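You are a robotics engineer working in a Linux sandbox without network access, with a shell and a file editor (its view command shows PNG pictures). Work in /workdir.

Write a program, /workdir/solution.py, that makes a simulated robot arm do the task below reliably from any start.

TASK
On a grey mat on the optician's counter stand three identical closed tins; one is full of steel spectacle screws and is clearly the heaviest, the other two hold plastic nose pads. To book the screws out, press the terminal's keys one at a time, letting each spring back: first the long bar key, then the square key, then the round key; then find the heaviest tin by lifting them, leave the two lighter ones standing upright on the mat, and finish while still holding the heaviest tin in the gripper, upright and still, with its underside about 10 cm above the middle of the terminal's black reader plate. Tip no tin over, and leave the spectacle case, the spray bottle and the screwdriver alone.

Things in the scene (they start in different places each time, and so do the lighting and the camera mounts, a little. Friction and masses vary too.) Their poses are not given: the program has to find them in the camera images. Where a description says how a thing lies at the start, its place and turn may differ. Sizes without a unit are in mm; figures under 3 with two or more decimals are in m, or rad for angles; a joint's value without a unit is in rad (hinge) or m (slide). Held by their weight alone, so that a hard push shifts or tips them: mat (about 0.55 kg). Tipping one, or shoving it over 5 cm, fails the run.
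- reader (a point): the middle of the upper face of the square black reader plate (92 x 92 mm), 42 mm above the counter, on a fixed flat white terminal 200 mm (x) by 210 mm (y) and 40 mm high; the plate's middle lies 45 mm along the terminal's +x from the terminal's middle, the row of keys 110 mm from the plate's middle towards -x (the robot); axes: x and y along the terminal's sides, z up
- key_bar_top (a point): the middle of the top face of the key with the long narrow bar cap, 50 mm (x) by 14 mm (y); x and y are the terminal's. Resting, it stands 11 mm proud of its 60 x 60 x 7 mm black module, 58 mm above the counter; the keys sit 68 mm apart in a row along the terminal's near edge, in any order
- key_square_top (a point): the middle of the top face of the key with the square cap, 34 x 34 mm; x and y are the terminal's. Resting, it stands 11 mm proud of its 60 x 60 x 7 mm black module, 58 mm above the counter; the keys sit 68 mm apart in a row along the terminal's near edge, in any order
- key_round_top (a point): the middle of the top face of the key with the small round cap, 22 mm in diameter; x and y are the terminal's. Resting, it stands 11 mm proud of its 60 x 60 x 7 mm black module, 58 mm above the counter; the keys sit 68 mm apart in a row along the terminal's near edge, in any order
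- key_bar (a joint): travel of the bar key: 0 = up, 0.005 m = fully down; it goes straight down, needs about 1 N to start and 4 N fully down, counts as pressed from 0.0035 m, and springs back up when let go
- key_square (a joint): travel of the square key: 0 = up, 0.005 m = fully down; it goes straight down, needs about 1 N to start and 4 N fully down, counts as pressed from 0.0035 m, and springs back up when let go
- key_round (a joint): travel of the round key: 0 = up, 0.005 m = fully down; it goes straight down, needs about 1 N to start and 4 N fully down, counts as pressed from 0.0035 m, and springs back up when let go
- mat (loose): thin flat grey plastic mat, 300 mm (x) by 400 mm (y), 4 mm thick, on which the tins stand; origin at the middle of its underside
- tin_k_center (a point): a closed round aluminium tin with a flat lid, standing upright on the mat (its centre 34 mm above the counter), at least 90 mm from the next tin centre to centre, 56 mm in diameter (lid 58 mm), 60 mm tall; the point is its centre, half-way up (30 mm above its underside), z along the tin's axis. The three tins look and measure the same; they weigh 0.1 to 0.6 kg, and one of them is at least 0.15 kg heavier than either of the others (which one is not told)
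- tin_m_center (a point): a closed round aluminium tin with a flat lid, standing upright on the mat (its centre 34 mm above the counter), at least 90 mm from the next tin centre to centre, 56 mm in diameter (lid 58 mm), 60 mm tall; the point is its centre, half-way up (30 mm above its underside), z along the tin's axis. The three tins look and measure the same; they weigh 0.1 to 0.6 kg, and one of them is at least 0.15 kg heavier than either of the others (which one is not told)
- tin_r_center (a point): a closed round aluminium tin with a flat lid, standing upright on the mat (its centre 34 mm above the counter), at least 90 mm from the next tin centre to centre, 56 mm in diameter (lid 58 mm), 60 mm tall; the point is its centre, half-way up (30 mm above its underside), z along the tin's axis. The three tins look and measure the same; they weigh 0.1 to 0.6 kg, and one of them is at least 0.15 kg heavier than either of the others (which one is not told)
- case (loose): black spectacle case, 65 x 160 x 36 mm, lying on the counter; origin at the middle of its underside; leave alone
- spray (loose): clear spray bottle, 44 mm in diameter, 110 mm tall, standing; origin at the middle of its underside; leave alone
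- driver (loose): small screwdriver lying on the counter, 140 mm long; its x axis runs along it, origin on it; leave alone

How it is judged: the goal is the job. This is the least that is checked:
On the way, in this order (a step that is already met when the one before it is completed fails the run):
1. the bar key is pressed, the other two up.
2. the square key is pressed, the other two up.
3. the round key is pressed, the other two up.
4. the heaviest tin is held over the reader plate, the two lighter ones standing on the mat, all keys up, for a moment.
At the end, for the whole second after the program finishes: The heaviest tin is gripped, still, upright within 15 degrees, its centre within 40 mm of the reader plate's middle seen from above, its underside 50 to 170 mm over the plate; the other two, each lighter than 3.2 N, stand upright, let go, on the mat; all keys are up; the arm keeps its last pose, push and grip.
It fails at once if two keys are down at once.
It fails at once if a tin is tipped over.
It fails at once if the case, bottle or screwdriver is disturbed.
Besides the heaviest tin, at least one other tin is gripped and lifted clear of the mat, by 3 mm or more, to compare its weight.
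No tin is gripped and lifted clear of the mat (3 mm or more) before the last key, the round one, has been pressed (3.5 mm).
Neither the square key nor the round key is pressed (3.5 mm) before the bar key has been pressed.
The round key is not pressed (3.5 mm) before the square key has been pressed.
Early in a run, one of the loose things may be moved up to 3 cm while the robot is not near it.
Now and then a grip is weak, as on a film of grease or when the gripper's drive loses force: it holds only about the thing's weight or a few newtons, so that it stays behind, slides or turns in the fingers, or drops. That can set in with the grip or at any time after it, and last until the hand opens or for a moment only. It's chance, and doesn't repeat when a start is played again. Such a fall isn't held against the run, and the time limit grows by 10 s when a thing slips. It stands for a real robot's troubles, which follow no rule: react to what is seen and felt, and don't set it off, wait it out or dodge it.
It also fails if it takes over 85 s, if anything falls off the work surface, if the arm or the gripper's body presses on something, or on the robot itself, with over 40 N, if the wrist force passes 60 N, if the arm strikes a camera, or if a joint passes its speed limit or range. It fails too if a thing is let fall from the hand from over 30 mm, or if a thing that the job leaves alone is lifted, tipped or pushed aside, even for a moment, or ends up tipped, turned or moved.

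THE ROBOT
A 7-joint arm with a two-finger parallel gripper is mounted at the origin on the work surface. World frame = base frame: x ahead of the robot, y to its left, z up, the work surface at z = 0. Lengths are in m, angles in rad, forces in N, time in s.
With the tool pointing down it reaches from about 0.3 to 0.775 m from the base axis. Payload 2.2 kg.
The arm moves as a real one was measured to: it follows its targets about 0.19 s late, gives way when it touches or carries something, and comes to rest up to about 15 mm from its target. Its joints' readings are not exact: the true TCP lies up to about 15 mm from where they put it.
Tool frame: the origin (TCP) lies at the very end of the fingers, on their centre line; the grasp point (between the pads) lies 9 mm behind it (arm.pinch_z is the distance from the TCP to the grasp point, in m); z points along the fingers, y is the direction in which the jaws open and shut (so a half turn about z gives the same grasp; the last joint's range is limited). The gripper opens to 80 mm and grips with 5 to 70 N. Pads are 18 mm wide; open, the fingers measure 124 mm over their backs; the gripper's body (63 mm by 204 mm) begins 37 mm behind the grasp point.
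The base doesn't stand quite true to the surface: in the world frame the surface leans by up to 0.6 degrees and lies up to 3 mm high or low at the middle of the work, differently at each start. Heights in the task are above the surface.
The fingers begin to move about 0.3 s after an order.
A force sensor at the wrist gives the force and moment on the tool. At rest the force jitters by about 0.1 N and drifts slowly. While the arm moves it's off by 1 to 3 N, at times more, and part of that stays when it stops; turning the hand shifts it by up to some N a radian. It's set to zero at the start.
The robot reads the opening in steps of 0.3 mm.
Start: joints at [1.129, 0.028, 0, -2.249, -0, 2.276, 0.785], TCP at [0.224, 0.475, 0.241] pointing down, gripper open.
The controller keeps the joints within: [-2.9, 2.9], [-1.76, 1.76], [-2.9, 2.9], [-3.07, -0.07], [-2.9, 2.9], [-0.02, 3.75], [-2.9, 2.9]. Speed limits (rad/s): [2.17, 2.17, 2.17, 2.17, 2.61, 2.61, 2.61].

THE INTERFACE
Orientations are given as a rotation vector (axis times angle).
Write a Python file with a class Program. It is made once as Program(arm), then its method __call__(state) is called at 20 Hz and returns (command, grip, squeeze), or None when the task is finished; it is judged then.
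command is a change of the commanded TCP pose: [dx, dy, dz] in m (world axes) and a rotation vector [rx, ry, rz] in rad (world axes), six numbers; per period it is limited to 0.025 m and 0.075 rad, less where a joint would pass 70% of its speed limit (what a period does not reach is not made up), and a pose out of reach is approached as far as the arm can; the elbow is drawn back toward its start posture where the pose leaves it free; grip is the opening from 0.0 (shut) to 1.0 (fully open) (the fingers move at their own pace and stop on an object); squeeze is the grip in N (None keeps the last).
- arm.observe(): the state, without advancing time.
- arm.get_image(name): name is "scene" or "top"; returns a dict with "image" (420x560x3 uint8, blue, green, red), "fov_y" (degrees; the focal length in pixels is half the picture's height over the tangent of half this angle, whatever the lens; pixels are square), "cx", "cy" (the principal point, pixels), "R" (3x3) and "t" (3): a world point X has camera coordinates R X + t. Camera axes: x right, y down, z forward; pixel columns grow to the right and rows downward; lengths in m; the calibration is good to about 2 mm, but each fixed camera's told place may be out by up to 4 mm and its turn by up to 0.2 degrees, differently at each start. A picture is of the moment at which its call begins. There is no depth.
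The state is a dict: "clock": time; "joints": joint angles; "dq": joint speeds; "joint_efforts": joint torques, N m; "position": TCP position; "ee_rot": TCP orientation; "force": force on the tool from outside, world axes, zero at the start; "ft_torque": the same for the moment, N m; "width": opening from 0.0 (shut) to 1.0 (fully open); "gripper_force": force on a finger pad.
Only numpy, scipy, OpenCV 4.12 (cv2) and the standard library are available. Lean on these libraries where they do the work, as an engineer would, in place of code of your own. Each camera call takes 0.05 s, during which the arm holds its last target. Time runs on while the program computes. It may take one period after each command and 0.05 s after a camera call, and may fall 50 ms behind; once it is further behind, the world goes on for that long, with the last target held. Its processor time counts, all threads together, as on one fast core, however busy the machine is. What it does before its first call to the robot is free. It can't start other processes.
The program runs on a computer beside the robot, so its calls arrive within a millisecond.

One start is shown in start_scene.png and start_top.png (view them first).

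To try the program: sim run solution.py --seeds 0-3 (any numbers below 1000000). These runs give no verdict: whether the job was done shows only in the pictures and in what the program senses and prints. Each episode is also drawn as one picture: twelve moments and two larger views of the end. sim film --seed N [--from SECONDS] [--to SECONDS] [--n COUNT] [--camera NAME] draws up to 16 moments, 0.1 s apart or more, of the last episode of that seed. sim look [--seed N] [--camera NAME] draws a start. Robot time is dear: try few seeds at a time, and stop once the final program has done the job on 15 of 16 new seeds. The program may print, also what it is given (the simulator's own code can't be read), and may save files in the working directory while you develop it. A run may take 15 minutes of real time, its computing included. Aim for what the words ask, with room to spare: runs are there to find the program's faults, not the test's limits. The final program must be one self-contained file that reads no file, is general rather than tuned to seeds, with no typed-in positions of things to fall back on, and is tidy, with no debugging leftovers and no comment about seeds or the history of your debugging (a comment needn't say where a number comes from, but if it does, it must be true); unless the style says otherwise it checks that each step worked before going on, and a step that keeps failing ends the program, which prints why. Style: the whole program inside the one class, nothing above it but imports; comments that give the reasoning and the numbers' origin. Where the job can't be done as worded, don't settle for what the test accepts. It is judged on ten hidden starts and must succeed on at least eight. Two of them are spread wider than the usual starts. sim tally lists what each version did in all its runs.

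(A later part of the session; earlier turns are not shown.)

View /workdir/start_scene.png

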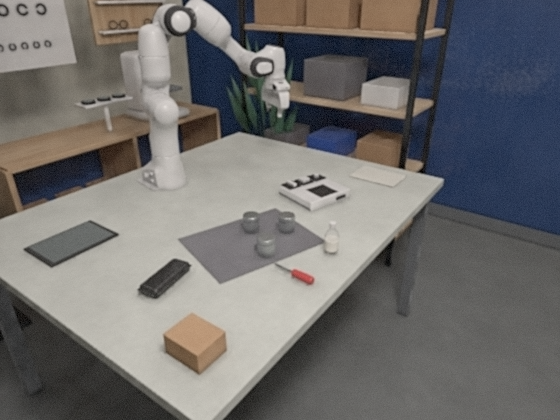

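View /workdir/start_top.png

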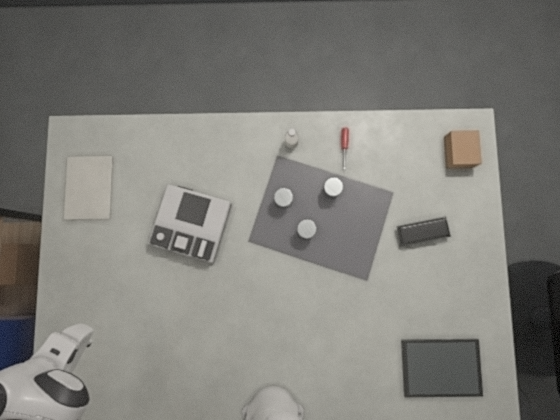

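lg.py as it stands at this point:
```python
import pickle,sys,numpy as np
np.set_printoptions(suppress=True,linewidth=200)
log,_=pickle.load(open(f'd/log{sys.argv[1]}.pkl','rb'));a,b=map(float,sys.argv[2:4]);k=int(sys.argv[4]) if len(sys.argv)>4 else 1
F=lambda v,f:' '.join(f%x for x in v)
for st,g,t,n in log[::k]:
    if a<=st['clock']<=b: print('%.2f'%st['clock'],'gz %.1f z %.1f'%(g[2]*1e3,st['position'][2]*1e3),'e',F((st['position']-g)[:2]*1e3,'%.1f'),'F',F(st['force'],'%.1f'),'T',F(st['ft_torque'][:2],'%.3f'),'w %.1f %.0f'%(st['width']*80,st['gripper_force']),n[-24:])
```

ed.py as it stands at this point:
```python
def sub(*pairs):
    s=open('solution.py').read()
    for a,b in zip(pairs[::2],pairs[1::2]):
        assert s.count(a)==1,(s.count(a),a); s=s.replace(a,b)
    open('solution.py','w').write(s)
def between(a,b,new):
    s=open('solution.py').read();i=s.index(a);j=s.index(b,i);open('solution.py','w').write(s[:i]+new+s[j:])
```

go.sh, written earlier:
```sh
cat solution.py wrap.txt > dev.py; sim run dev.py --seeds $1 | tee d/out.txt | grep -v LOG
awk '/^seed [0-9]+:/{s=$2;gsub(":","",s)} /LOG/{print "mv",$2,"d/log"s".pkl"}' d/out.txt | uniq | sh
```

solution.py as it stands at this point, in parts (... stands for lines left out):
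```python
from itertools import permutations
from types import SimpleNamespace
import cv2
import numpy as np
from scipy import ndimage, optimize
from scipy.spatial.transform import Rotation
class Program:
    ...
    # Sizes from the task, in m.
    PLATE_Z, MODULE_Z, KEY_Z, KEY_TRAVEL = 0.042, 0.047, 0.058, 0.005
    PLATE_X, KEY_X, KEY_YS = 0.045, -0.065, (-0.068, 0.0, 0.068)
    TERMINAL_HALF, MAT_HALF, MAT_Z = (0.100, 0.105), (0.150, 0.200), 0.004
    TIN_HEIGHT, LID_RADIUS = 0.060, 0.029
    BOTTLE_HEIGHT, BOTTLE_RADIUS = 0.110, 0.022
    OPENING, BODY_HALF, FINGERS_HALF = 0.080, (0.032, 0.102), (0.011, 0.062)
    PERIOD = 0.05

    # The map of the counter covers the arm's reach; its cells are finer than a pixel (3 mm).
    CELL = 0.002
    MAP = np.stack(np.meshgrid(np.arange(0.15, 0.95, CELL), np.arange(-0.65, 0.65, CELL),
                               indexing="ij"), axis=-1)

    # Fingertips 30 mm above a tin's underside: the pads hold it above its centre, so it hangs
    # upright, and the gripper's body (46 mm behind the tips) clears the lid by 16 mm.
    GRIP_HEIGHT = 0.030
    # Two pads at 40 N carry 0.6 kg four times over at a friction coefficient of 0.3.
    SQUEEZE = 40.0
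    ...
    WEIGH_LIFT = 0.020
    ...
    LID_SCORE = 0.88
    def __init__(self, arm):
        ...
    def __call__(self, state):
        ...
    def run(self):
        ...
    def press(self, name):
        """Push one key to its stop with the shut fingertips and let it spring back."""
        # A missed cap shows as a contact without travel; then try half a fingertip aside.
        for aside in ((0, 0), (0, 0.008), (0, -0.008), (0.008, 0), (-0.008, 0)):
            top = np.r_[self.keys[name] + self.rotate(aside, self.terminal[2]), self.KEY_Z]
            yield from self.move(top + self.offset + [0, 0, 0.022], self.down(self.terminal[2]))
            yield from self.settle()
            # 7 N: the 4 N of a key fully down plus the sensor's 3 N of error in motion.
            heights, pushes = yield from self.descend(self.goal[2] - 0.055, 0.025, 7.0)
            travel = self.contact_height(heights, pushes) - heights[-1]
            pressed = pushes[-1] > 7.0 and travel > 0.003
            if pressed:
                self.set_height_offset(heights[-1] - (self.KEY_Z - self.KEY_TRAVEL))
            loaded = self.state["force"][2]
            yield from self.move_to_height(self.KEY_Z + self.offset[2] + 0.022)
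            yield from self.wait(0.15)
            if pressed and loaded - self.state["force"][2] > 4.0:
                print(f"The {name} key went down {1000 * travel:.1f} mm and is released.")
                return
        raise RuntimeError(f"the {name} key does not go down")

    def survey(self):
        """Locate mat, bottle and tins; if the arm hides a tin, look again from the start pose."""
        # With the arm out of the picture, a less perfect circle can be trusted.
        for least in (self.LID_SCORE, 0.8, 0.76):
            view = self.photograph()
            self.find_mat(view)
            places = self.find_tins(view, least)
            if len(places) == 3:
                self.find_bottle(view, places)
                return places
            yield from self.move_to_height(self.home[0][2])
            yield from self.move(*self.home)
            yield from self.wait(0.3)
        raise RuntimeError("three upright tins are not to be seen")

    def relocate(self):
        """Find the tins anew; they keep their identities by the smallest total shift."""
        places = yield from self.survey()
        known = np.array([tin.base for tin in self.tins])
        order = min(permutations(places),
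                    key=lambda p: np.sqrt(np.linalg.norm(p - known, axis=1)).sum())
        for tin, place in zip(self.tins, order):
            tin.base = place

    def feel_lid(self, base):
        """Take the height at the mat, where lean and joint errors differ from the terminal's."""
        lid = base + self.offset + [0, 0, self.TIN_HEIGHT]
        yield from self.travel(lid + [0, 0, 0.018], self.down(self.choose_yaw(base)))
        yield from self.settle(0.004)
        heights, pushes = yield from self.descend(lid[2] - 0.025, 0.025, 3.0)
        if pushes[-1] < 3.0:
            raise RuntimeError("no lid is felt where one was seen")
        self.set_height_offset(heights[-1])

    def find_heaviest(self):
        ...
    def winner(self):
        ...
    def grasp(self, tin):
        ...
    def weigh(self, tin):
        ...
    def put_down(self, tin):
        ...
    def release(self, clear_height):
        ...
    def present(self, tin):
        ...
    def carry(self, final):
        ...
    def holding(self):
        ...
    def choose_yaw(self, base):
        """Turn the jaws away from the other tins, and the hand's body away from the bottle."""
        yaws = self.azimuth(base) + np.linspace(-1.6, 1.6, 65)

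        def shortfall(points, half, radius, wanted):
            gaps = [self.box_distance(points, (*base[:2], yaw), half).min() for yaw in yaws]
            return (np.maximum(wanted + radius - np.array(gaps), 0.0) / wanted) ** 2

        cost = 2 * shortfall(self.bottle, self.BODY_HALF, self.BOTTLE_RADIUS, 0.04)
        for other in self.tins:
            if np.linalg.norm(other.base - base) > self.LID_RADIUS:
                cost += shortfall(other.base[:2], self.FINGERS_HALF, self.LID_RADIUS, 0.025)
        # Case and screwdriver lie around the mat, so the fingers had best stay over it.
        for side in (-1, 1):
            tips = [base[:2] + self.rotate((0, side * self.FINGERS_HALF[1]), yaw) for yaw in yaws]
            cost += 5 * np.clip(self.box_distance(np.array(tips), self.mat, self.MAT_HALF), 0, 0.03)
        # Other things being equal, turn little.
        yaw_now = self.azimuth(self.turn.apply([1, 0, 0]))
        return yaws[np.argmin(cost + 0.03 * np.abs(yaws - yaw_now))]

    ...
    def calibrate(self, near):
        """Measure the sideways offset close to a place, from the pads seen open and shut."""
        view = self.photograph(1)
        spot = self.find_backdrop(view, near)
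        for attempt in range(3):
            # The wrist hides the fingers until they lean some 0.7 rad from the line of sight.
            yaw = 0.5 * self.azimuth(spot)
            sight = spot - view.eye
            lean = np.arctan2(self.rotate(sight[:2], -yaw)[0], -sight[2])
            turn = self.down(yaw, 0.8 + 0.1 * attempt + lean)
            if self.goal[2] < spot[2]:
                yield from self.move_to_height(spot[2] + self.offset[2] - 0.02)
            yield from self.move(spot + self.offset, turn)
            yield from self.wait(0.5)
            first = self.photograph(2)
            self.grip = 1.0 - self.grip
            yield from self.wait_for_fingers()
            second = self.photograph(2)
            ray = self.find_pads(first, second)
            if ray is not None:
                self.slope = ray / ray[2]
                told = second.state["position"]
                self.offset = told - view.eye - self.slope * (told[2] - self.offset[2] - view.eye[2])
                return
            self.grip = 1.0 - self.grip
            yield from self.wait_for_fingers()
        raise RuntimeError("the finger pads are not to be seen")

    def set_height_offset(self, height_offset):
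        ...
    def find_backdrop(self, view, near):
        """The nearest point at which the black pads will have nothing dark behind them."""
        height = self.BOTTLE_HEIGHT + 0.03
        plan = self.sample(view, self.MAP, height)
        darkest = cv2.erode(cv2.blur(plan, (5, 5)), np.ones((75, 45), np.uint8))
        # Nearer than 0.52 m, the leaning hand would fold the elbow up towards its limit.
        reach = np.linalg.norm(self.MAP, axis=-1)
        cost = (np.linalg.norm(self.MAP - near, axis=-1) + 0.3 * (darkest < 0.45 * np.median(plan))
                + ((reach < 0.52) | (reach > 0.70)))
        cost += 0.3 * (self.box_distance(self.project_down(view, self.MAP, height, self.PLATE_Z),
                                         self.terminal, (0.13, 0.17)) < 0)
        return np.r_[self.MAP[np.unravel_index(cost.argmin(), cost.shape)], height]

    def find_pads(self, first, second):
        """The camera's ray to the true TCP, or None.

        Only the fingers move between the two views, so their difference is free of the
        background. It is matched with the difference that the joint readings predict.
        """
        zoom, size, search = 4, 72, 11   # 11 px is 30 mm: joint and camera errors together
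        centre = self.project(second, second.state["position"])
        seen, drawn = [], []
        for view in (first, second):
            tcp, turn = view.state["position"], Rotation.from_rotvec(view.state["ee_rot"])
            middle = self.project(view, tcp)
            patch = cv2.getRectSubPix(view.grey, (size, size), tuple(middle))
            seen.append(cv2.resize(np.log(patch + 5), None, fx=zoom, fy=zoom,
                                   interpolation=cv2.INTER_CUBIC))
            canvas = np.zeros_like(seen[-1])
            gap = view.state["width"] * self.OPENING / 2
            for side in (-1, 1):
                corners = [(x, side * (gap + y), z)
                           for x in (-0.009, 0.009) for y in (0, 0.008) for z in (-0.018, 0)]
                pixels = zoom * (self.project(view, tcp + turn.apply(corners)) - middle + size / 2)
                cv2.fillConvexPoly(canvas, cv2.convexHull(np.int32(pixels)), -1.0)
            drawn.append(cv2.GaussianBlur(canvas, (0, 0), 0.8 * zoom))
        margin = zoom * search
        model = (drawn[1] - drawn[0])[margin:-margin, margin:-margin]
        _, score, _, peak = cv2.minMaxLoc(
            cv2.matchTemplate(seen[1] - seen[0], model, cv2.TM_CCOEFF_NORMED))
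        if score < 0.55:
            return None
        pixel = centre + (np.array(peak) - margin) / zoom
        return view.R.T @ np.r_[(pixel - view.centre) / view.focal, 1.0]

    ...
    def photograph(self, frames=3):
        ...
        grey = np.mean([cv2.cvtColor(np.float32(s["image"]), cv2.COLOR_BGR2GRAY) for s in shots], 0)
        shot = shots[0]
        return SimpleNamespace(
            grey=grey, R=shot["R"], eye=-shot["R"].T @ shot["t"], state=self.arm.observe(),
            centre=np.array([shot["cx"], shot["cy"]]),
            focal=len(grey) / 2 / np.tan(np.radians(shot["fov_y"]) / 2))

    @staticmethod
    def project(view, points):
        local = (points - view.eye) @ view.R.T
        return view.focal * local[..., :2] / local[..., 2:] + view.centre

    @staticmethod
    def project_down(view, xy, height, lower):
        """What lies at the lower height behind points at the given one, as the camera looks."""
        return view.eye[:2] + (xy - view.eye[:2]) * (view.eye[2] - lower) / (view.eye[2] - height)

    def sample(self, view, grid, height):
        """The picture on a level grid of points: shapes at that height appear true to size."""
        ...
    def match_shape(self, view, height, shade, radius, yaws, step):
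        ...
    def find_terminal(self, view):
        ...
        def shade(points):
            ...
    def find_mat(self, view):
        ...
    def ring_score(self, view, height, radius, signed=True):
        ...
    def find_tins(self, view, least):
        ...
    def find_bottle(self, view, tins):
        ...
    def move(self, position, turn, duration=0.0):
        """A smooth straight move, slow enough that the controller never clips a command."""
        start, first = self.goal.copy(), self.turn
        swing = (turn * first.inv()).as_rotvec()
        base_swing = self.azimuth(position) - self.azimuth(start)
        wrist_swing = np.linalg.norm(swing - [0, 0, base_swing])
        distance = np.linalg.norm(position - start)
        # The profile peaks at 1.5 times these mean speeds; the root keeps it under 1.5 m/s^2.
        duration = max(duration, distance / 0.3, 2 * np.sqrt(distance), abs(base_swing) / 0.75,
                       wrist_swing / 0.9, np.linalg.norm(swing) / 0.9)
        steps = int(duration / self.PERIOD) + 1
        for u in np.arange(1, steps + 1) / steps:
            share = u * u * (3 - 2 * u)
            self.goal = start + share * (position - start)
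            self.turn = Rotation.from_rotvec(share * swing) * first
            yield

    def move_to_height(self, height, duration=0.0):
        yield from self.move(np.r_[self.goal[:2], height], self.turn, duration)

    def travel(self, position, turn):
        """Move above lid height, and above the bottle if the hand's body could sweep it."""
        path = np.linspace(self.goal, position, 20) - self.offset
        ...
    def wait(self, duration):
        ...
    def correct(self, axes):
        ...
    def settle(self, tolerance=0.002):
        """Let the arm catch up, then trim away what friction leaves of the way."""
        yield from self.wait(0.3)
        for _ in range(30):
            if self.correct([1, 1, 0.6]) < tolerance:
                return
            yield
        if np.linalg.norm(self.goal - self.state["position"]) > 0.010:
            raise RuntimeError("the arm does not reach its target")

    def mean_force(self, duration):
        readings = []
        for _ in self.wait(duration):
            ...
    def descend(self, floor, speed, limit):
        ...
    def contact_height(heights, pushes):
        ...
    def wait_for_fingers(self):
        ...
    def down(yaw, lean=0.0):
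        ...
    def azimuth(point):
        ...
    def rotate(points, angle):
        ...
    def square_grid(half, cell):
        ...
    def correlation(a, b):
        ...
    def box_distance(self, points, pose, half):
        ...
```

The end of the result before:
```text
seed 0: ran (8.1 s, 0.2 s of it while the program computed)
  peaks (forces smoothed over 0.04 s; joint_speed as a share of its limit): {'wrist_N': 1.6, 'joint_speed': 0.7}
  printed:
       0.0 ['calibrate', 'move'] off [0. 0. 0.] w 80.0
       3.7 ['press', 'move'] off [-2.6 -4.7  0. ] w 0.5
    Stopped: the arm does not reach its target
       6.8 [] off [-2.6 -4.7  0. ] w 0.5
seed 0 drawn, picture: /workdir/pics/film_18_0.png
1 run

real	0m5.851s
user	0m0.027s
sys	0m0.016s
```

```bash
cd /workdir; python3 lg.py 0 0 9 3; python3 -c "
import pickle,numpy as np
np.set_printoptions(suppress=True,linewidth=200)
for st,*_ in pickle.load(open('d/log0.pkl','rb'))[0][:100:4]: print(round(st['clock'],2),st['joints'].round(2),st['dq'].round(2))"
```

```text
0.00 gz 241.6 z 242.0 e -0.9 0.8 F 0.0 0.0 0.0 T -0.002 -0.001 w 80.0 0 calibrate/move
0.55 gz 235.9 z 242.0 e -12.6 11.6 F -0.4 -0.0 -0.2 T 0.007 0.024 w 80.0 0 calibrate/move
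0.70 gz 225.0 z 240.2 e -29.4 31.7 F -1.4 1.0 0.7 T 0.066 0.126 w 80.0 0 calibrate/move
0.85 gz 210.4 z 230.2 e -38.2 50.6 F -0.2 0.4 0.7 T 0.029 0.167 w 80.0 0 calibrate/move
1.00 gz 193.8 z 215.2 e -40.1 59.0 F 0.2 0.9 -0.4 T -0.092 0.276 w 80.0 0 calibrate/move
1.15 gz 177.0 z 200.1 e -42.5 58.6 F 1.6 -1.0 -0.1 T -0.309 0.327 w 80.0 0 calibrate/move
1.30 gz 161.6 z 191.2 e -57.1 63.2 F 0.0 -1.2 -0.2 T -0.338 0.512 w 80.0 0 calibrate/move
1.45 gz 149.2 z 189.7 e -73.8 73.6 F 0.6 -0.6 0.7 T -0.259 0.584 w 80.0 0 calibrate/move
1.60 gz 141.6 z 187.2 e -83.5 76.7 F 0.2 0.4 0.5 T -0.292 0.707 w 80.0 0 calibrate/move
1.75 gz 140.0 z 183.2 e -77.8 68.9 F 0.5 0.1 0.2 T -0.301 0.762 w 80.0 0 calibrate/wait
1.90 gz 140.0 z 178.7 e -69.1 61.7 F 0.9 -0.6 0.3 T -0.315 0.792 w 80.0 0 calibrate/wait
2.05 gz 140.0 z 176.7 e -65.4 60.7 F 0.8 -0.3 0.2 T -0.290 0.805 w 80.0 0 calibrate/wait
2.20 gz 140.0 z 176.5 e -64.6 61.5 F 0.2 -0.1 0.3 T -0.279 0.820 w 80.0 0 calibrate/wait
2.45 gz 140.0 z 176.7 e -64.8 62.0 F 0.2 -0.0 0.3 T -0.287 0.822 w 80.0 0 te/wait_for_fingers/wait
2.60 gz 140.0 z 176.7 e -64.8 62.0 F 0.3 -0.1 0.5 T -0.289 0.819 w 80.0 0 te/wait_for_fingers/wait
2.75 gz 140.0 z 176.7 e -64.9 62.0 F 0.1 -0.2 0.3 T -0.285 0.823 w 73.9 0 librate/wait_for_fingers
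2.90 gz 140.0 z 176.6 e -64.9 62.1 F 0.5 -0.3 0.4 T -0.292 0.818 w 59.3 0 librate/wait_for_fingers
3.05 gz 140.0 z 176.6 e -64.9 62.1 F 0.5 -0.3 0.3 T -0.282 0.816 w 44.5 0 librate/wait_for_fingers
3.20 gz 140.0 z 176.6 e -64.9 62.1 F 0.3 -0.3 0.4 T -0.292 0.820 w 29.7 0 librate/wait_for_fingers
3.35 gz 140.0 z 176.6 e -65.0 62.1 F 0.5 -0.3 0.6 T -0.295 0.820 w 14.8 0 librate/wait_for_fingers
3.50 gz 140.0 z 176.6 e -65.0 62.1 F 0.5 -0.1 0.4 T -0.294 0.806 w 1.8 0 librate/wait_for_fingers
3.65 gz 140.0 z 176.6 e -65.0 62.1 F 0.4 -0.1 0.4 T -0.296 0.817 w 0.5 0 librate/wait_for_fingers
3.90 gz 137.4 z 176.6 e -64.4 70.7 F 0.4 -0.4 0.3 T -0.295 0.814 w 0.5 0 press/move
4.05 gz 130.6 z 176.3 e -61.7 91.9 F 0.1 0.1 0.6 T -0.237 0.797 w 0.5 0 press/move
4.20 gz 121.0 z 171.7 e -58.3 115.8 F 0.7 -0.2 1.3 T -0.197 0.732 w 0.5 0 press/move
4.35 gz 110.0 z 163.2 e -54.4 138.6 F 0.7 -0.9 -0.1 T -0.232 0.665 w 0.5 0 press/move
4.50 gz 99.0 z 156.9 e -50.5 162.3 F 1.0 -0.6 0.1 T -0.243 0.572 w 0.5 0 press/move
4.65 gz 89.4 z 154.2 e -47.8 184.1 F 0.9 -0.1 0.2 T -0.172 0.511 w 0.5 0 press/move
4.80 gz 82.6 z 150.8 e -44.6 191.4 F 0.6 -0.4 0.1 T -0.149 0.405 w 0.5 0 press/move
4.95 gz 80.0 z 144.8 e -44.9 178.9 F 1.2 -0.7 0.1 T -0.203 0.335 w 0.5 0 press/move
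5.10 gz 80.0 z 141.2 e -46.3 163.3 F 0.7 -1.4 -0.4 T -0.253 0.244 w 0.5 0 press/settle/wait
5.25 gz 80.0 z 140.5 e -47.3 159.6 F 0.6 -1.3 0.3 T -0.166 0.227 w 0.5 0 press/settle/wait
5.40 gz 80.0 z 139.9 e -47.9 158.8 F 0.4 0.8 0.3 T -0.039 0.215 w 0.5 0 press/settle
5.55 gz 80.0 z 136.7 e -44.9 146.2 F 0.3 -0.7 1.0 T -0.191 0.251 w 0.5 0 press/settle
5.70 gz 80.0 z 130.5 e -38.1 132.8 F 1.2 -1.6 0.4 T -0.251 0.141 w 0.5 0 press/settle
5.85 gz 80.0 z 123.3 e -35.5 129.5 F 1.1 -0.9 -0.3 T -0.190 0.171 w 0.5 0 press/settle
6.00 gz 80.0 z 120.4 e -35.2 130.8 F 1.3 -0.4 0.2 T -0.159 0.171 w 0.5 0 press/settle
6.15 gz 80.0 z 120.3 e -35.1 131.8 F 1.0 -0.5 0.0 T -0.151 0.169 w 0.5 0 press/settle
6.30 gz 80.0 z 120.4 e -34.8 131.9 F 0.8 -0.6 0.0 T -0.162 0.164 w 0.5 0 press/settle
6.45 gz 80.0 z 120.4 e -34.7 131.7 F 0.9 -0.5 0.0 T -0.154 0.168 w 0.5 0 press/settle
6.60 gz 80.0 z 120.4 e -34.7 131.7 F 1.0 -0.6 0.1 T -0.160 0.163 w 0.5 0 press/settle
6.75 gz 80.0 z 120.4 e -34.8 131.8 F 1.1 -0.4 0.3 T -0.158 0.159 w 0.5 0 press/settle
0.0 [ 1.13  0.03 -0.   -2.25 -0.    2.28  0.79] [-0. -0. -0. -0.  0.  0.  0.]
0.6 [ 1.13  0.03 -0.   -2.25  0.    2.28  0.79] [-0.    0.   -0.04 -0.02 -0.    0.05  0.  ]
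0.8 [ 1.12  0.02 -0.02 -2.29 -0.03  2.37  0.82] [-0.14 -0.06 -0.15 -0.46 -0.36  0.88  0.43]
1.0 [ 1.07  0.   -0.06 -2.42 -0.16  2.61  0.97] [-0.39 -0.1  -0.23 -0.75 -1.12  1.39  1.13]
1.2 [ 0.97 -0.   -0.1  -2.54 -0.47  2.85  1.26] [-0.51 -0.   -0.16 -0.4  -1.76  0.83  1.64]
1.4 [ 0.89 -0.   -0.13 -2.58 -0.83  2.95  1.6 ] [-0.26  0.   -0.13  0.   -1.81  0.26  1.77]
1.6 [ 0.85  0.   -0.16 -2.57 -1.19  2.99  1.96] [-0.12  0.07 -0.17  0.12 -1.78  0.1   1.82]
1.8 [ 0.84  0.02 -0.19 -2.54 -1.53  2.99  2.31] [-0.09  0.14 -0.08  0.19 -1.32  0.    1.45]
2.0 [ 0.82  0.04 -0.19 -2.51 -1.65  3.    2.45] [-0.02  0.06  0.    0.07 -0.17  0.01  0.2 ]
2.2 [ 0.82  0.05 -0.19 -2.5  -1.66  3.    2.47] [-0.05  0.    0.06  0.01 -0.02  0.    0.03]
2.5 [ 0.8   0.05 -0.17 -2.5  -1.66  3.    2.47] [-0.04 -0.    0.04 -0.   -0.   -0.    0.  ]
2.7 [ 0.79  0.05 -0.16 -2.5  -1.66  3.    2.47] [-0.06  0.    0.06 -0.    0.    0.    0.  ]
2.9 [ 0.78  0.05 -0.15 -2.5  -1.66  3.    2.47] [-0.06 -0.    0.06 -0.    0.   -0.   -0.  ]
3.1 [ 0.77  0.05 -0.14 -2.5  -1.66  3.    2.47] [-0.05  0.    0.05  0.   -0.   -0.    0.  ]
3.3 [ 0.76  0.05 -0.13 -2.5  -1.66  3.    2.47] [-0.04  0.    0.05 -0.    0.   -0.   -0.  ]
3.5 [ 0.75  0.05 -0.12 -2.5  -1.66  3.    2.47] [-0.05  0.    0.05  0.   -0.    0.    0.  ]
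3.7 [ 0.74  0.05 -0.11 -2.5  -1.66  3.    2.47] [-0.04  0.    0.04  0.   -0.   -0.   -0.  ]
4.0 [ 0.73  0.05 -0.1  -2.5  -1.66  3.    2.47] [-0.06  0.01 -0.   -0.01  0.14  0.05 -0.01]
4.2 [ 0.7   0.05 -0.1  -2.53 -1.47  3.02  2.32] [-0.2   0.    0.   -0.28  1.55  0.16 -1.33]
4.4 [ 0.67  0.05 -0.1  -2.59 -1.13  3.05  2.03] [-0.08 -0.03  0.   -0.3   1.79  0.05 -1.53]
4.6 [ 0.66  0.04 -0.1  -2.65 -0.77  3.05  1.73] [-0.   -0.09  0.06 -0.25  1.83 -0.   -1.45]
4.8 [ 0.66  0.02 -0.09 -2.69 -0.4   3.03  1.45] [ 0.03 -0.1  -0.   -0.15  1.83 -0.3  -1.4 ]
5.0 [ 0.67 -0.   -0.1  -2.7  -0.08  2.94  1.2 ] [ 0.   -0.08 -0.09 -0.02  1.11 -0.45 -0.85]
5.2 [ 0.67 -0.01 -0.11 -2.71  0.03  2.89  1.12] [ 0.   -0.02  0.   -0.01  0.18 -0.05 -0.11]
5.4 [ 0.67 -0.01 -0.11 -2.71  0.05  2.89  1.11] [-0.   -0.   -0.01 -0.02  0.14  0.   -0.14]
```

```bash
cd /workdir; python3 - <<'E'
from ed import *
between('        base_swing = self.azimuth(position)','        steps = int(duration','''        distance = np.linalg.norm(position - start)
        # The profile peaks at 1.5 times these mean speeds; the root keeps it under 1.5 m/s^2.
        duration = max(duration, distance / 0.3, 2 * np.sqrt(distance), np.linalg.norm(swing) / 0.95,
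                       self.joint_time(np.r_[position - start, swing]))
''')
sub('''    def move_to_height(''','''    def joint_time(self, twist):
        """How long a move needs to keep the joints at 55% of their limits; 70% is clipped."""
        joints, needed = np.array(self.state["joints"]), 0.0
        for u in np.arange(0.05, 1, 0.1):
            rates = np.linalg.pinv(self.jacobian(joints)) @ twist * 6 * u * (1 - u)
            needed = max(needed, np.max(np.abs(rates) / self.SPEED_LIMITS) / 0.55)
            joints += 0.1 * rates
        return min(needed, 4.0)

    def jacobian(self, joints):
        origin, frame, origins, axes = np.zeros(3), Rotation.identity(), [], []
        for (a, d, quarter_turns), angle in zip(self.LINKS, joints):
            origin = origin + frame.apply([a, 0, 0])
            frame = frame * Rotation.from_euler("XZ", [quarter_turns * np.pi / 2, angle])
            axes.append(frame.apply([0, 0, 1]))
            origin = origin + d * axes[-1]
            origins.append(origin)
        return np.hstack([np.cross(axes, origin - origins), axes]).T

    def move_to_height(''',
'''    PERIOD = 0.05
''','''    PERIOD = 0.05
    SPEED_LIMITS = (2.17, 2.17, 2.17, 2.17, 2.61, 2.61, 2.61)
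    # The Franka Panda's published links (a, d, twist in quarter turns); used only to time moves.
    LINKS = ((0, 0.333, 0), (0, 0, -1), (0, 0.316, 1), (0.0825, 0, 1),
             (-0.0825, 0.384, -1), (0, 0, 1), (0.088, 0.219, 1))
''',
'''            yaw = 0.5 * self.azimuth(spot)
''','''            # They lean sideways: leaning outwards would line up joints 5 and 7, a singularity.
            sides = self.azimuth(spot) + np.array([-np.pi / 2, np.pi / 2])
            yaw = sides[np.argmin(np.abs(sides - self.yaw()))]
''',
'self.down(yaw, 0.8 + 0.1 * attempt + lean)','self.down(yaw, lean - np.copysign(0.8 + 0.1 * attempt, lean))',
'''        yaw_now = self.azimuth(self.turn.apply([1, 0, 0]))
''','','yaws - yaw_now','yaws - self.yaw()',
'''    @staticmethod
    def azimuth(''','''    def yaw(self):
        """The hand's heading, counted from the arm's so that it never wraps round."""
        arm = self.azimuth(self.goal)
        return arm + self.azimuth(self.rotate(self.turn.apply([1, 0, 0])[:2], -arm))

    @staticmethod
    def azimuth(''',
'self.down(self.terminal[2])','self.down(self.yaw())',
'''        # Nearer than 0.52 m, the leaning hand would fold the elbow up towards its limit.
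''','''        # Kept well inside the arm's reach, since the leaning hand takes the wrist aside.
''','(reach < 0.52) | (reach > 0.70)','(reach < 0.45) | (reach > 0.66)',
'''        yield from self.wait(0.3)
        for _ in range(30):
''','''        yield from self.wait(0.3)
        turn = Rotation.from_rotvec(self.state["ee_rot"])
        if (np.linalg.norm(self.goal - self.state["position"]) > 0.025
                or (self.turn * turn.inv()).magnitude() > 0.1):
            # Beyond what friction explains: a command was clipped. Go again from the real pose.
            wanted = self.goal, self.turn
            self.goal, self.turn, self.trim = self.state["position"].copy(), turn, np.zeros(3)
            self.sent = (self.goal.copy(), turn)
            yield from self.move(*wanted)
            yield from self.wait(0.3)
        for _ in range(30):
''')
E
sh go.sh 0
cat > pv.py <<'E'
import pickle,cv2,numpy as np,sys
from solution import Program as P
rows=[];loc={}
def prof(f,e,a):
    if e=='return' and f.f_code.co_name=='find_pads': loc.update(f.f_locals)
for s in sys.argv[1:]:
  L=[]
  for a,b,r in pickle.load(open(f'd/log{s}.pkl','rb'))[1][:2]:
    p=P.__new__(P);sys.setprofile(prof);p.find_pads(a,b);sys.setprofile(None)
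    sh=np.array(loc['peak'])-loc['margin'];print(s,round(loc['score'],2),sh/4);S=loc['seen'];D=loc['drawn']
    L+=[np.exp(S[0]),128+100*(S[1]-S[0]),128+100*np.roll(D[1]-D[0],sh[::-1],(0,1))]
  rows.append(np.hstack((L*2)[:6]))
cv2.imwrite('d/v.png',np.clip(np.vstack(rows),0,255).astype('uint8'))
E
python3 pv.py 0
```

View /workdir/d/v.png

```text
seed 0: ran (68.63 s, 1.68 s of it while the program computed)
  peaks (forces smoothed over 0.04 s; joint_speed as a share of its limit): {'wrist_N': 13.18, 'joint_speed': 0.56}
  printed:
       0.0 ['calibrate', 'move'] off [0. 0. 0.] w 80.0
       3.5 ['press', 'move'] off [ 3.3 -3.3  0. ] w 0.5
    The bar key went down 5.5 mm and is released.
    The square key went down 6.2 mm and is released.
    The round key went down 5.6 mm and is released.
       15.0 ['feel_lid', 'travel'] off [ 3.6 -5.1  6.9] w 0.5
       19.5 ['calibrate', 'move_to_height'] off [  5.8 -21.6  69.4] w 0.5
       26.8 ['find_heaviest', 'grasp'] off [-16.6   5.6  69.4] w 80.0
    The grasp missed; looking again.
    The grasp missed; looking again.
    The grasp missed; looking again.
    Stopped: a tin cannot be grasped
       66.9 [] off [-16.6   5.6  69.4] w 80.0
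seed 0 drawn, picture: /workdir/pics/film_19_0.png
1 run
0 0.82 [-1.25  1.25]
0 0.36 [-3.25 -3.  ]
```

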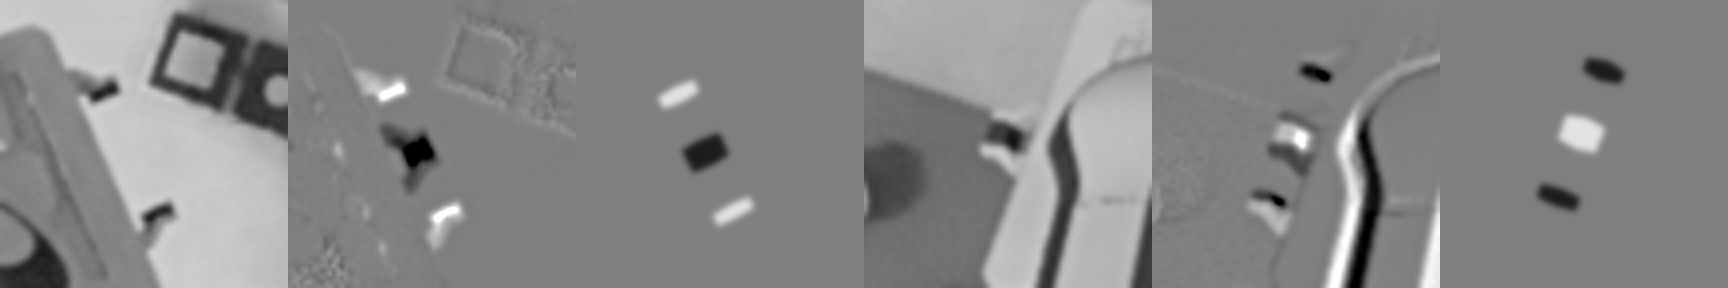

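```bash
cd /workdir; python3 - <<'E'
from ed import *
sub('self.set_height_offset(heights[-1])\n','self.set_height_offset(heights[-1] - base[2] - self.TIN_HEIGHT)\n',
'''        seen, drawn = [], []
''','''        # Cutting off at half the counter's brightness keeps the pads and drops the grey fingers.
        ceiling = 0.5 * np.median(self.sample(second, self.MAP[::10, ::10], 0.0))
        seen, drawn = [], []
''','np.log(patch + 5)','np.minimum(patch, ceiling)',
'''        _, score, _, peak = cv2.minMaxLoc(
            cv2.matchTemplate(seen[1] - seen[0], model, cv2.TM_CCOEFF_NORMED))
        if score''','''        change = seen[1] - seen[0]
        peak = cv2.minMaxLoc(cv2.matchTemplate(change, model, cv2.TM_CCORR))[3]
        # Judged only around the pads, since the elbow may still be drifting through the view.
        around = ndimage.binary_dilation(np.abs(model) > 0.2, iterations=2 * zoom)
        matched = change[peak[1]:, peak[0]:][:len(model), :len(model)]
        score = self.correlation(matched[around], model[around])
        if score''','if score < 0.55:','if not score > 0.55:')
E
sed -i 's/np.exp(S\[0\]),128+100\*(S\[1\]-S\[0\])/cv2.resize(cv2.getRectSubPix(b.grey,(72,72),tuple(loc["centre"])),None,fx=4,fy=4,interpolation=2),128+2*(S[1]-S[0])/' pv.py; python3 pv.py 0; python3 lg.py 0 5 9; sh go.sh 0; python3 pv.py 0
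```

View /workdir/d/v.png

```text
0 0.74 [-1.25  1.25]
0 0.72 [-3.  -2.5]
5.04 gz 80.0 z 84.5 e 1.0 -2.9 F -1.2 -1.4 -0.3 T -0.074 0.042 w 0.5 0 press/settle/wait
5.09 gz 80.0 z 83.8 e 0.9 -4.5 F -1.2 -0.9 -0.4 T -0.087 0.042 w 0.5 0 press/settle/wait
5.14 gz 80.0 z 83.2 e 0.7 -5.1 F -1.5 -0.9 -0.6 T -0.077 0.041 w 0.5 0 press/settle/wait
5.19 gz 80.0 z 82.9 e 0.5 -4.8 F -1.4 -1.0 -0.0 T -0.059 0.048 w 0.5 0 press/settle/wait
5.24 gz 80.0 z 82.7 e 0.3 -4.1 F -1.2 -0.6 0.0 T -0.033 0.039 w 0.5 0 press/settle
5.29 gz 80.0 z 82.7 e 0.1 -3.2 F -1.2 -0.4 0.0 T -0.023 0.033 w 0.5 0 press/settle
5.34 gz 80.0 z 82.6 e -0.1 -2.3 F -1.2 -0.2 -0.0 T -0.020 0.039 w 0.5 0 press/settle
5.39 gz 80.0 z 82.6 e -0.2 -1.6 F -1.4 0.0 -0.2 T -0.013 0.035 w 0.5 0 press/settle
5.44 gz 80.0 z 82.6 e -0.3 -1.0 F -1.5 -0.2 0.2 T -0.028 0.042 w 0.5 0 press/descend/mean_force
5.49 gz 80.0 z 82.6 e -0.3 -0.5 F -1.1 -0.4 0.2 T -0.030 0.044 w 0.5 0 press/descend/mean_force
5.54 gz 80.0 z 82.5 e -0.4 -0.2 F -1.1 -0.4 -0.2 T -0.032 0.037 w 0.5 0 press/descend/mean_force
5.59 gz 78.8 z 82.5 e -0.4 -0.0 F -1.5 -0.2 -0.1 T -0.031 0.041 w 0.5 0 press/descend
5.64 gz 77.5 z 82.3 e -0.4 0.1 F -1.3 -0.3 -0.1 T -0.035 0.035 w 0.5 0 press/descend
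5.69 gz 76.2 z 82.2 e -0.4 0.1 F -1.3 -0.4 0.0 T -0.033 0.041 w 0.5 0 press/descend
5.74 gz 75.0 z 82.0 e -0.4 0.1 F -1.0 -0.4 0.2 T -0.035 0.033 w 0.5 0 press/descend
5.79 gz 73.8 z 81.6 e -0.3 0.1 F -1.1 -0.6 0.4 T -0.031 0.045 w 0.5 0 press/descend
5.84 gz 72.5 z 81.0 e -0.3 0.1 F -0.9 -0.4 0.0 T -0.028 0.025 w 0.5 0 press/descend
5.89 gz 71.2 z 80.1 e -0.3 0.0 F -1.2 -0.5 0.2 T -0.032 0.031 w 0.5 0 press/descend
5.94 gz 70.0 z 79.0 e -0.3 -0.0 F -0.9 -0.3 -0.0 T -0.034 0.036 w 0.5 0 press/descend
5.99 gz 68.7 z 77.8 e -0.4 -0.1 F -0.9 0.2 -0.0 T -0.031 0.036 w 0.5 0 press/descend
6.04 gz 67.5 z 76.4 e -0.6 -0.1 F -1.0 -0.3 0.1 T -0.034 0.040 w 0.5 0 press/descend
6.09 gz 66.2 z 75.1 e -0.7 -0.2 F -1.0 -0.1 -0.2 T -0.023 0.034 w 0.5 0 press/descend
6.14 gz 65.0 z 73.7 e -0.9 -0.2 F -1.3 -0.1 -0.0 T -0.029 0.037 w 0.5 0 press/descend
6.19 gz 63.7 z 72.3 e -1.0 -0.3 F -1.2 -0.4 -0.2 T -0.025 0.034 w 0.5 0 press/descend
6.24 gz 62.5 z 71.0 e -1.2 -0.3 F -1.4 -0.1 -0.2 T -0.034 0.032 w 0.5 0 press/descend
6.29 gz 61.2 z 69.7 e -1.4 -0.3 F -1.4 -0.6 0.0 T -0.027 0.036 w 0.5 0 press/descend
6.34 gz 60.0 z 68.4 e -1.5 -0.3 F -1.2 -0.2 -0.1 T -0.022 0.036 w 0.5 0 press/descend
6.39 gz 58.7 z 67.2 e -1.7 -0.4 F -1.1 -0.4 0.1 T -0.029 0.043 w 0.5 0 press/descend
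6.44 gz 57.5 z 65.9 e -1.8 -0.4 F -1.3 -0.1 -0.2 T -0.033 0.038 w 0.5 0 press/descend
6.49 gz 56.2 z 64.7 e -2.0 -0.4 F -1.3 -0.2 -0.2 T -0.035 0.042 w 0.5 0 press/descend
6.54 gz 55.0 z 63.6 e -2.0 -0.4 F -1.9 -0.4 1.5 T -0.045 0.146 w 0.5 1 press/descend
6.59 gz 53.7 z 62.8 e -2.0 -0.4 F -2.0 -0.3 1.8 T -0.058 0.175 w 0.5 1 press/descend
6.64 gz 52.5 z 62.0 e -2.0 -0.3 F -2.0 -0.5 2.5 T -0.067 0.217 w 0.5 1 press/descend
6.69 gz 51.2 z 61.4 e -2.0 -0.3 F -2.0 -0.2 2.9 T -0.053 0.251 w 0.5 1 press/descend
6.74 gz 50.0 z 60.7 e -2.0 -0.3 F -2.5 -0.2 3.2 T -0.065 0.282 w 0.5 2 press/descend
6.79 gz 48.7 z 60.1 e -2.0 -0.3 F -2.6 -0.4 3.4 T -0.064 0.313 w 0.5 2 press/descend
6.84 gz 47.5 z 59.4 e -2.0 -0.3 F -2.7 -0.3 3.8 T -0.075 0.329 w 0.5 2 press/descend
6.89 gz 49.2 z 59.1 e -1.9 -0.2 F -7.3 -1.6 12.1 T -0.315 1.333 w 0.5 6 ress/move_to_height/move
6.94 gz 53.5 z 59.2 e -1.9 -0.2 F -7.4 -1.3 11.4 T -0.313 1.332 w 0.5 6 ress/move_to_height/move
6.99 gz 59.7 z 59.1 e -1.9 -0.2 F -7.1 -1.2 11.8 T -0.281 1.333 w 0.5 6 ress/move_to_height/move
7.04 gz 66.8 z 59.2 e -1.9 -0.2 F -7.3 -0.9 11.7 T -0.240 1.307 w 0.5 6 ress/move_to_height/move
7.09 gz 73.9 z 59.3 e -1.8 -0.2 F -7.5 -0.9 8.3 T -0.244 1.328 w 0.5 4 ress/move_to_height/move
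7.14 gz 80.1 z 59.4 e -1.7 -0.2 F -5.4 -0.7 4.2 T -0.154 0.909 w 0.5 2 ress/move_to_height/move
7.19 gz 84.5 z 59.9 e -1.4 -0.1 F -4.5 -0.6 3.1 T -0.159 0.720 w 0.5 2 ress/move_to_height/move
7.24 gz 86.1 z 61.4 e -0.6 0.1 F -3.3 -0.4 1.5 T -0.136 0.522 w 0.5 1 ress/move_to_height/move
7.29 gz 86.1 z 64.0 e 0.4 0.4 F -2.7 -0.6 0.2 T -0.121 0.289 w 0.5 1 press/wait
7.34 gz 86.1 z 67.3 e 1.7 0.7 F -0.8 -0.6 -0.3 T -0.040 0.071 w 0.5 0 press/wait
7.39 gz 86.1 z 71.1 e 3.1 1.2 F -1.2 -0.1 0.7 T -0.031 0.049 w 0.5 0 press/wait
7.44 gz 86.1 z 74.5 e 3.7 -0.1 F -1.2 0.1 0.0 T -0.045 0.031 w 0.5 0 press/move
7.49 gz 86.1 z 77.3 e 2.8 -4.4 F -1.0 0.0 0.7 T -0.027 0.047 w 0.5 0 press/move
7.54 gz 86.1 z 79.4 e 0.8 -11.3 F -0.9 0.3 0.4 T -0.047 0.051 w 0.5 0 press/move
7.59 gz 86.1 z 80.6 e -2.1 -20.1 F -1.0 -0.4 0.1 T -0.073 0.055 w 0.5 0 press/move
7.64 gz 86.1 z 81.3 e -5.8 -29.8 F -1.2 -0.8 0.0 T -0.109 0.077 w 0.5 0 press/move
7.69 gz 86.1 z 81.8 e -9.6 -39.5 F -1.5 -0.8 -0.2 T -0.145 0.105 w 0.5 0 press/move
7.74 gz 86.1 z 82.7 e -13.4 -48.2 F -1.7 -1.1 -0.5 T -0.170 0.114 w 0.5 0 press/move
7.79 gz 86.1 z 84.2 e -16.4 -55.1 F -1.6 -1.2 -0.2 T -0.187 0.124 w 0.5 0 press/move
7.84 gz 86.1 z 86.0 e -18.6 -59.7 F -1.3 -1.4 0.2 T -0.188 0.118 w 0.5 0 press/move
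7.89 gz 86.1 z 87.9 e -19.8 -61.5 F -1.1 -0.8 0.4 T -0.166 0.107 w 0.5 0 press/move
7.94 gz 86.1 z 89.7 e -20.2 -60.4 F -1.8 -0.7 0.7 T -0.147 0.102 w 0.5 0 press/move
7.99 gz 86.1 z 91.2 e -19.7 -56.7 F -2.3 -1.2 0.0 T -0.096 0.083 w 0.5 0 press/move
8.04 gz 86.1 z 92.4 e -18.3 -50.4 F -1.4 0.1 -0.1 T -0.059 0.062 w 0.5 0 press/move
8.09 gz 86.1 z 93.2 e -16.1 -41.9 F -1.4 0.6 0.7 T -0.025 0.070 w 0.5 0 press/move
8.14 gz 86.1 z 93.5 e -13.1 -31.2 F -1.7 0.2 0.4 T 0.012 0.063 w 0.5 0 press/move
8.19 gz 86.1 z 93.3 e -9.8 -20.2 F -1.1 1.3 0.6 T 0.037 0.047 w 0.5 0 press/settle/wait
8.24 gz 86.1 z 92.8 e -6.9 -11.2 F -0.9 1.1 0.5 T 0.053 0.040 w 0.5 0 press/settle/wait
8.29 gz 86.1 z 91.9 e -4.4 -4.4 F -0.5 1.2 -0.0 T 0.070 0.044 w 0.5 0 press/settle/wait
8.34 gz 86.1 z 90.6 e -2.5 -0.0 F -1.2 0.7 0.8 T 0.056 0.047 w 0.5 0 press/settle/wait
8.39 gz 86.1 z 89.3 e -1.2 2.2 F -1.2 0.5 0.3 T 0.023 0.055 w 0.5 0 press/settle/wait
8.44 gz 86.1 z 88.1 e -0.2 2.8 F -1.3 -0.1 -0.1 T -0.060 0.035 w 0.5 0 press/settle/wait
8.49 gz 86.1 z 87.0 e 0.4 2.8 F -0.9 -0.2 -0.1 T -0.079 0.043 w 0.5 0 press/settle
8.54 gz 86.1 z 86.3 e 0.6 2.7 F -1.0 -0.1 -0.1 T -0.074 0.051 w 0.5 0 press/settle
8.59 gz 86.1 z 85.9 e 0.7 2.6 F -1.1 -0.2 -0.2 T -0.067 0.067 w 0.5 0 press/settle
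8.64 gz 86.1 z 85.8 e 0.7 2.4 F -1.5 -0.4 -0.2 T -0.086 0.082 w 0.5 0 press/settle
8.69 gz 86.1 z 85.8 e 0.7 2.3 F -1.3 -0.2 0.0 T -0.074 0.069 w 0.5 0 press/settle
8.74 gz 86.1 z 85.8 e 0.8 2.2 F -1.3 -0.3 0.1 T -0.073 0.065 w 0.5 0 press/settle
8.79 gz 86.1 z 85.8 e 0.9 2.0 F -1.1 -0.2 -0.1 T -0.081 0.068 w 0.5 0 press/settle
8.84 gz 86.1 z 85.8 e 1.0 1.8 F -1.2 -0.2 -0.0 T -0.075 0.070 w 0.5 0 press/settle
8.89 gz 86.1 z 85.8 e 1.0 1.6 F -1.3 -0.2 0.1 T -0.061 0.064 w 0.5 0 press/descend/mean_force
8.94 gz 86.1 z 85.8 e 1.1 1.4 F -1.2 -0.3 -0.1 T -0.068 0.064 w 0.5 0 press/descend/mean_force
8.99 gz 86.1 z 85.7 e 1.2 1.2 F -1.3 -0.3 0.2 T -0.072 0.061 w 0.5 0 press/descend/mean_force
seed 0: ran (58.88 s, 0.73 s of it while the program computed)
  peaks (forces smoothed over 0.04 s; joint_speed as a share of its limit): {'wrist_N': 13.18, 'joint_speed': 0.56}
  printed:
       0.0 ['calibrate', 'move'] off [0. 0. 0.] w 80.0
       3.5 ['press', 'move'] off [ 3.3 -3.3  0. ] w 0.5
    The bar key went down 5.5 mm and is released.
    The square key went down 6.2 mm and is released.
    The round key went down 5.6 mm and is released.
       15.0 ['feel_lid', 'travel'] off [ 3.6 -5.1  6.9] w 0.5
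       19.5 ['calibrate', 'move_to_height'] off [ 3.5 -4.7  5.4] w 0.5
       23.0 ['find_heaviest', 'grasp'] off [-6.3 -6.6  5.4] w 80.0
       27.9 ['find_heaviest', 'weigh'] off [-6.3 -6.6  5.4] w 56.3
    A tin weighs 4.48 N.
       29.6 ['find_heaviest', 'put_down'] off [-6.3 -6.6  5.4] w 56.3
       32.0 ['find_heaviest', 'grasp'] off [-6.3 -6.6  5.4] w 80.0
       36.6 ['find_heaviest', 'weigh'] off [-6.3 -6.6  5.4] w 56.3
    A tin weighs 2.25 N.
       38.3 ['find_heaviest', 'put_down'] off [-6.3 -6.6  5.4] w 56.3
       40.9 ['find_heaviest', 'grasp'] off [-6.3 -6.6  5.4] w 80.0
       44.4 ['find_heaviest', 'weigh'] off [-6.3 -6.6  5.4] w 56.3
    A tin weighs 2.28 N.
       46.1 ['find_heaviest', 'put_down'] off [-6.3 -6.6  5.4] w 56.3
       48.7 ['grasp', 'travel'] off [-6.3 -6.6  5.4] w 80.0
       53.5 ['present'] off [-6.3 -6.6  5.4] w 56.3
    Done: the heaviest tin is held over the reader.
       57.6 [] off [-6.3 -6.6  5.4] w 56.3
seed 0 drawn, picture: /workdir/pics/film_20_0.png
1 run
0 0.74 [-1.25  1.25]
0 0.71 [-2.75 -2.  ]
```

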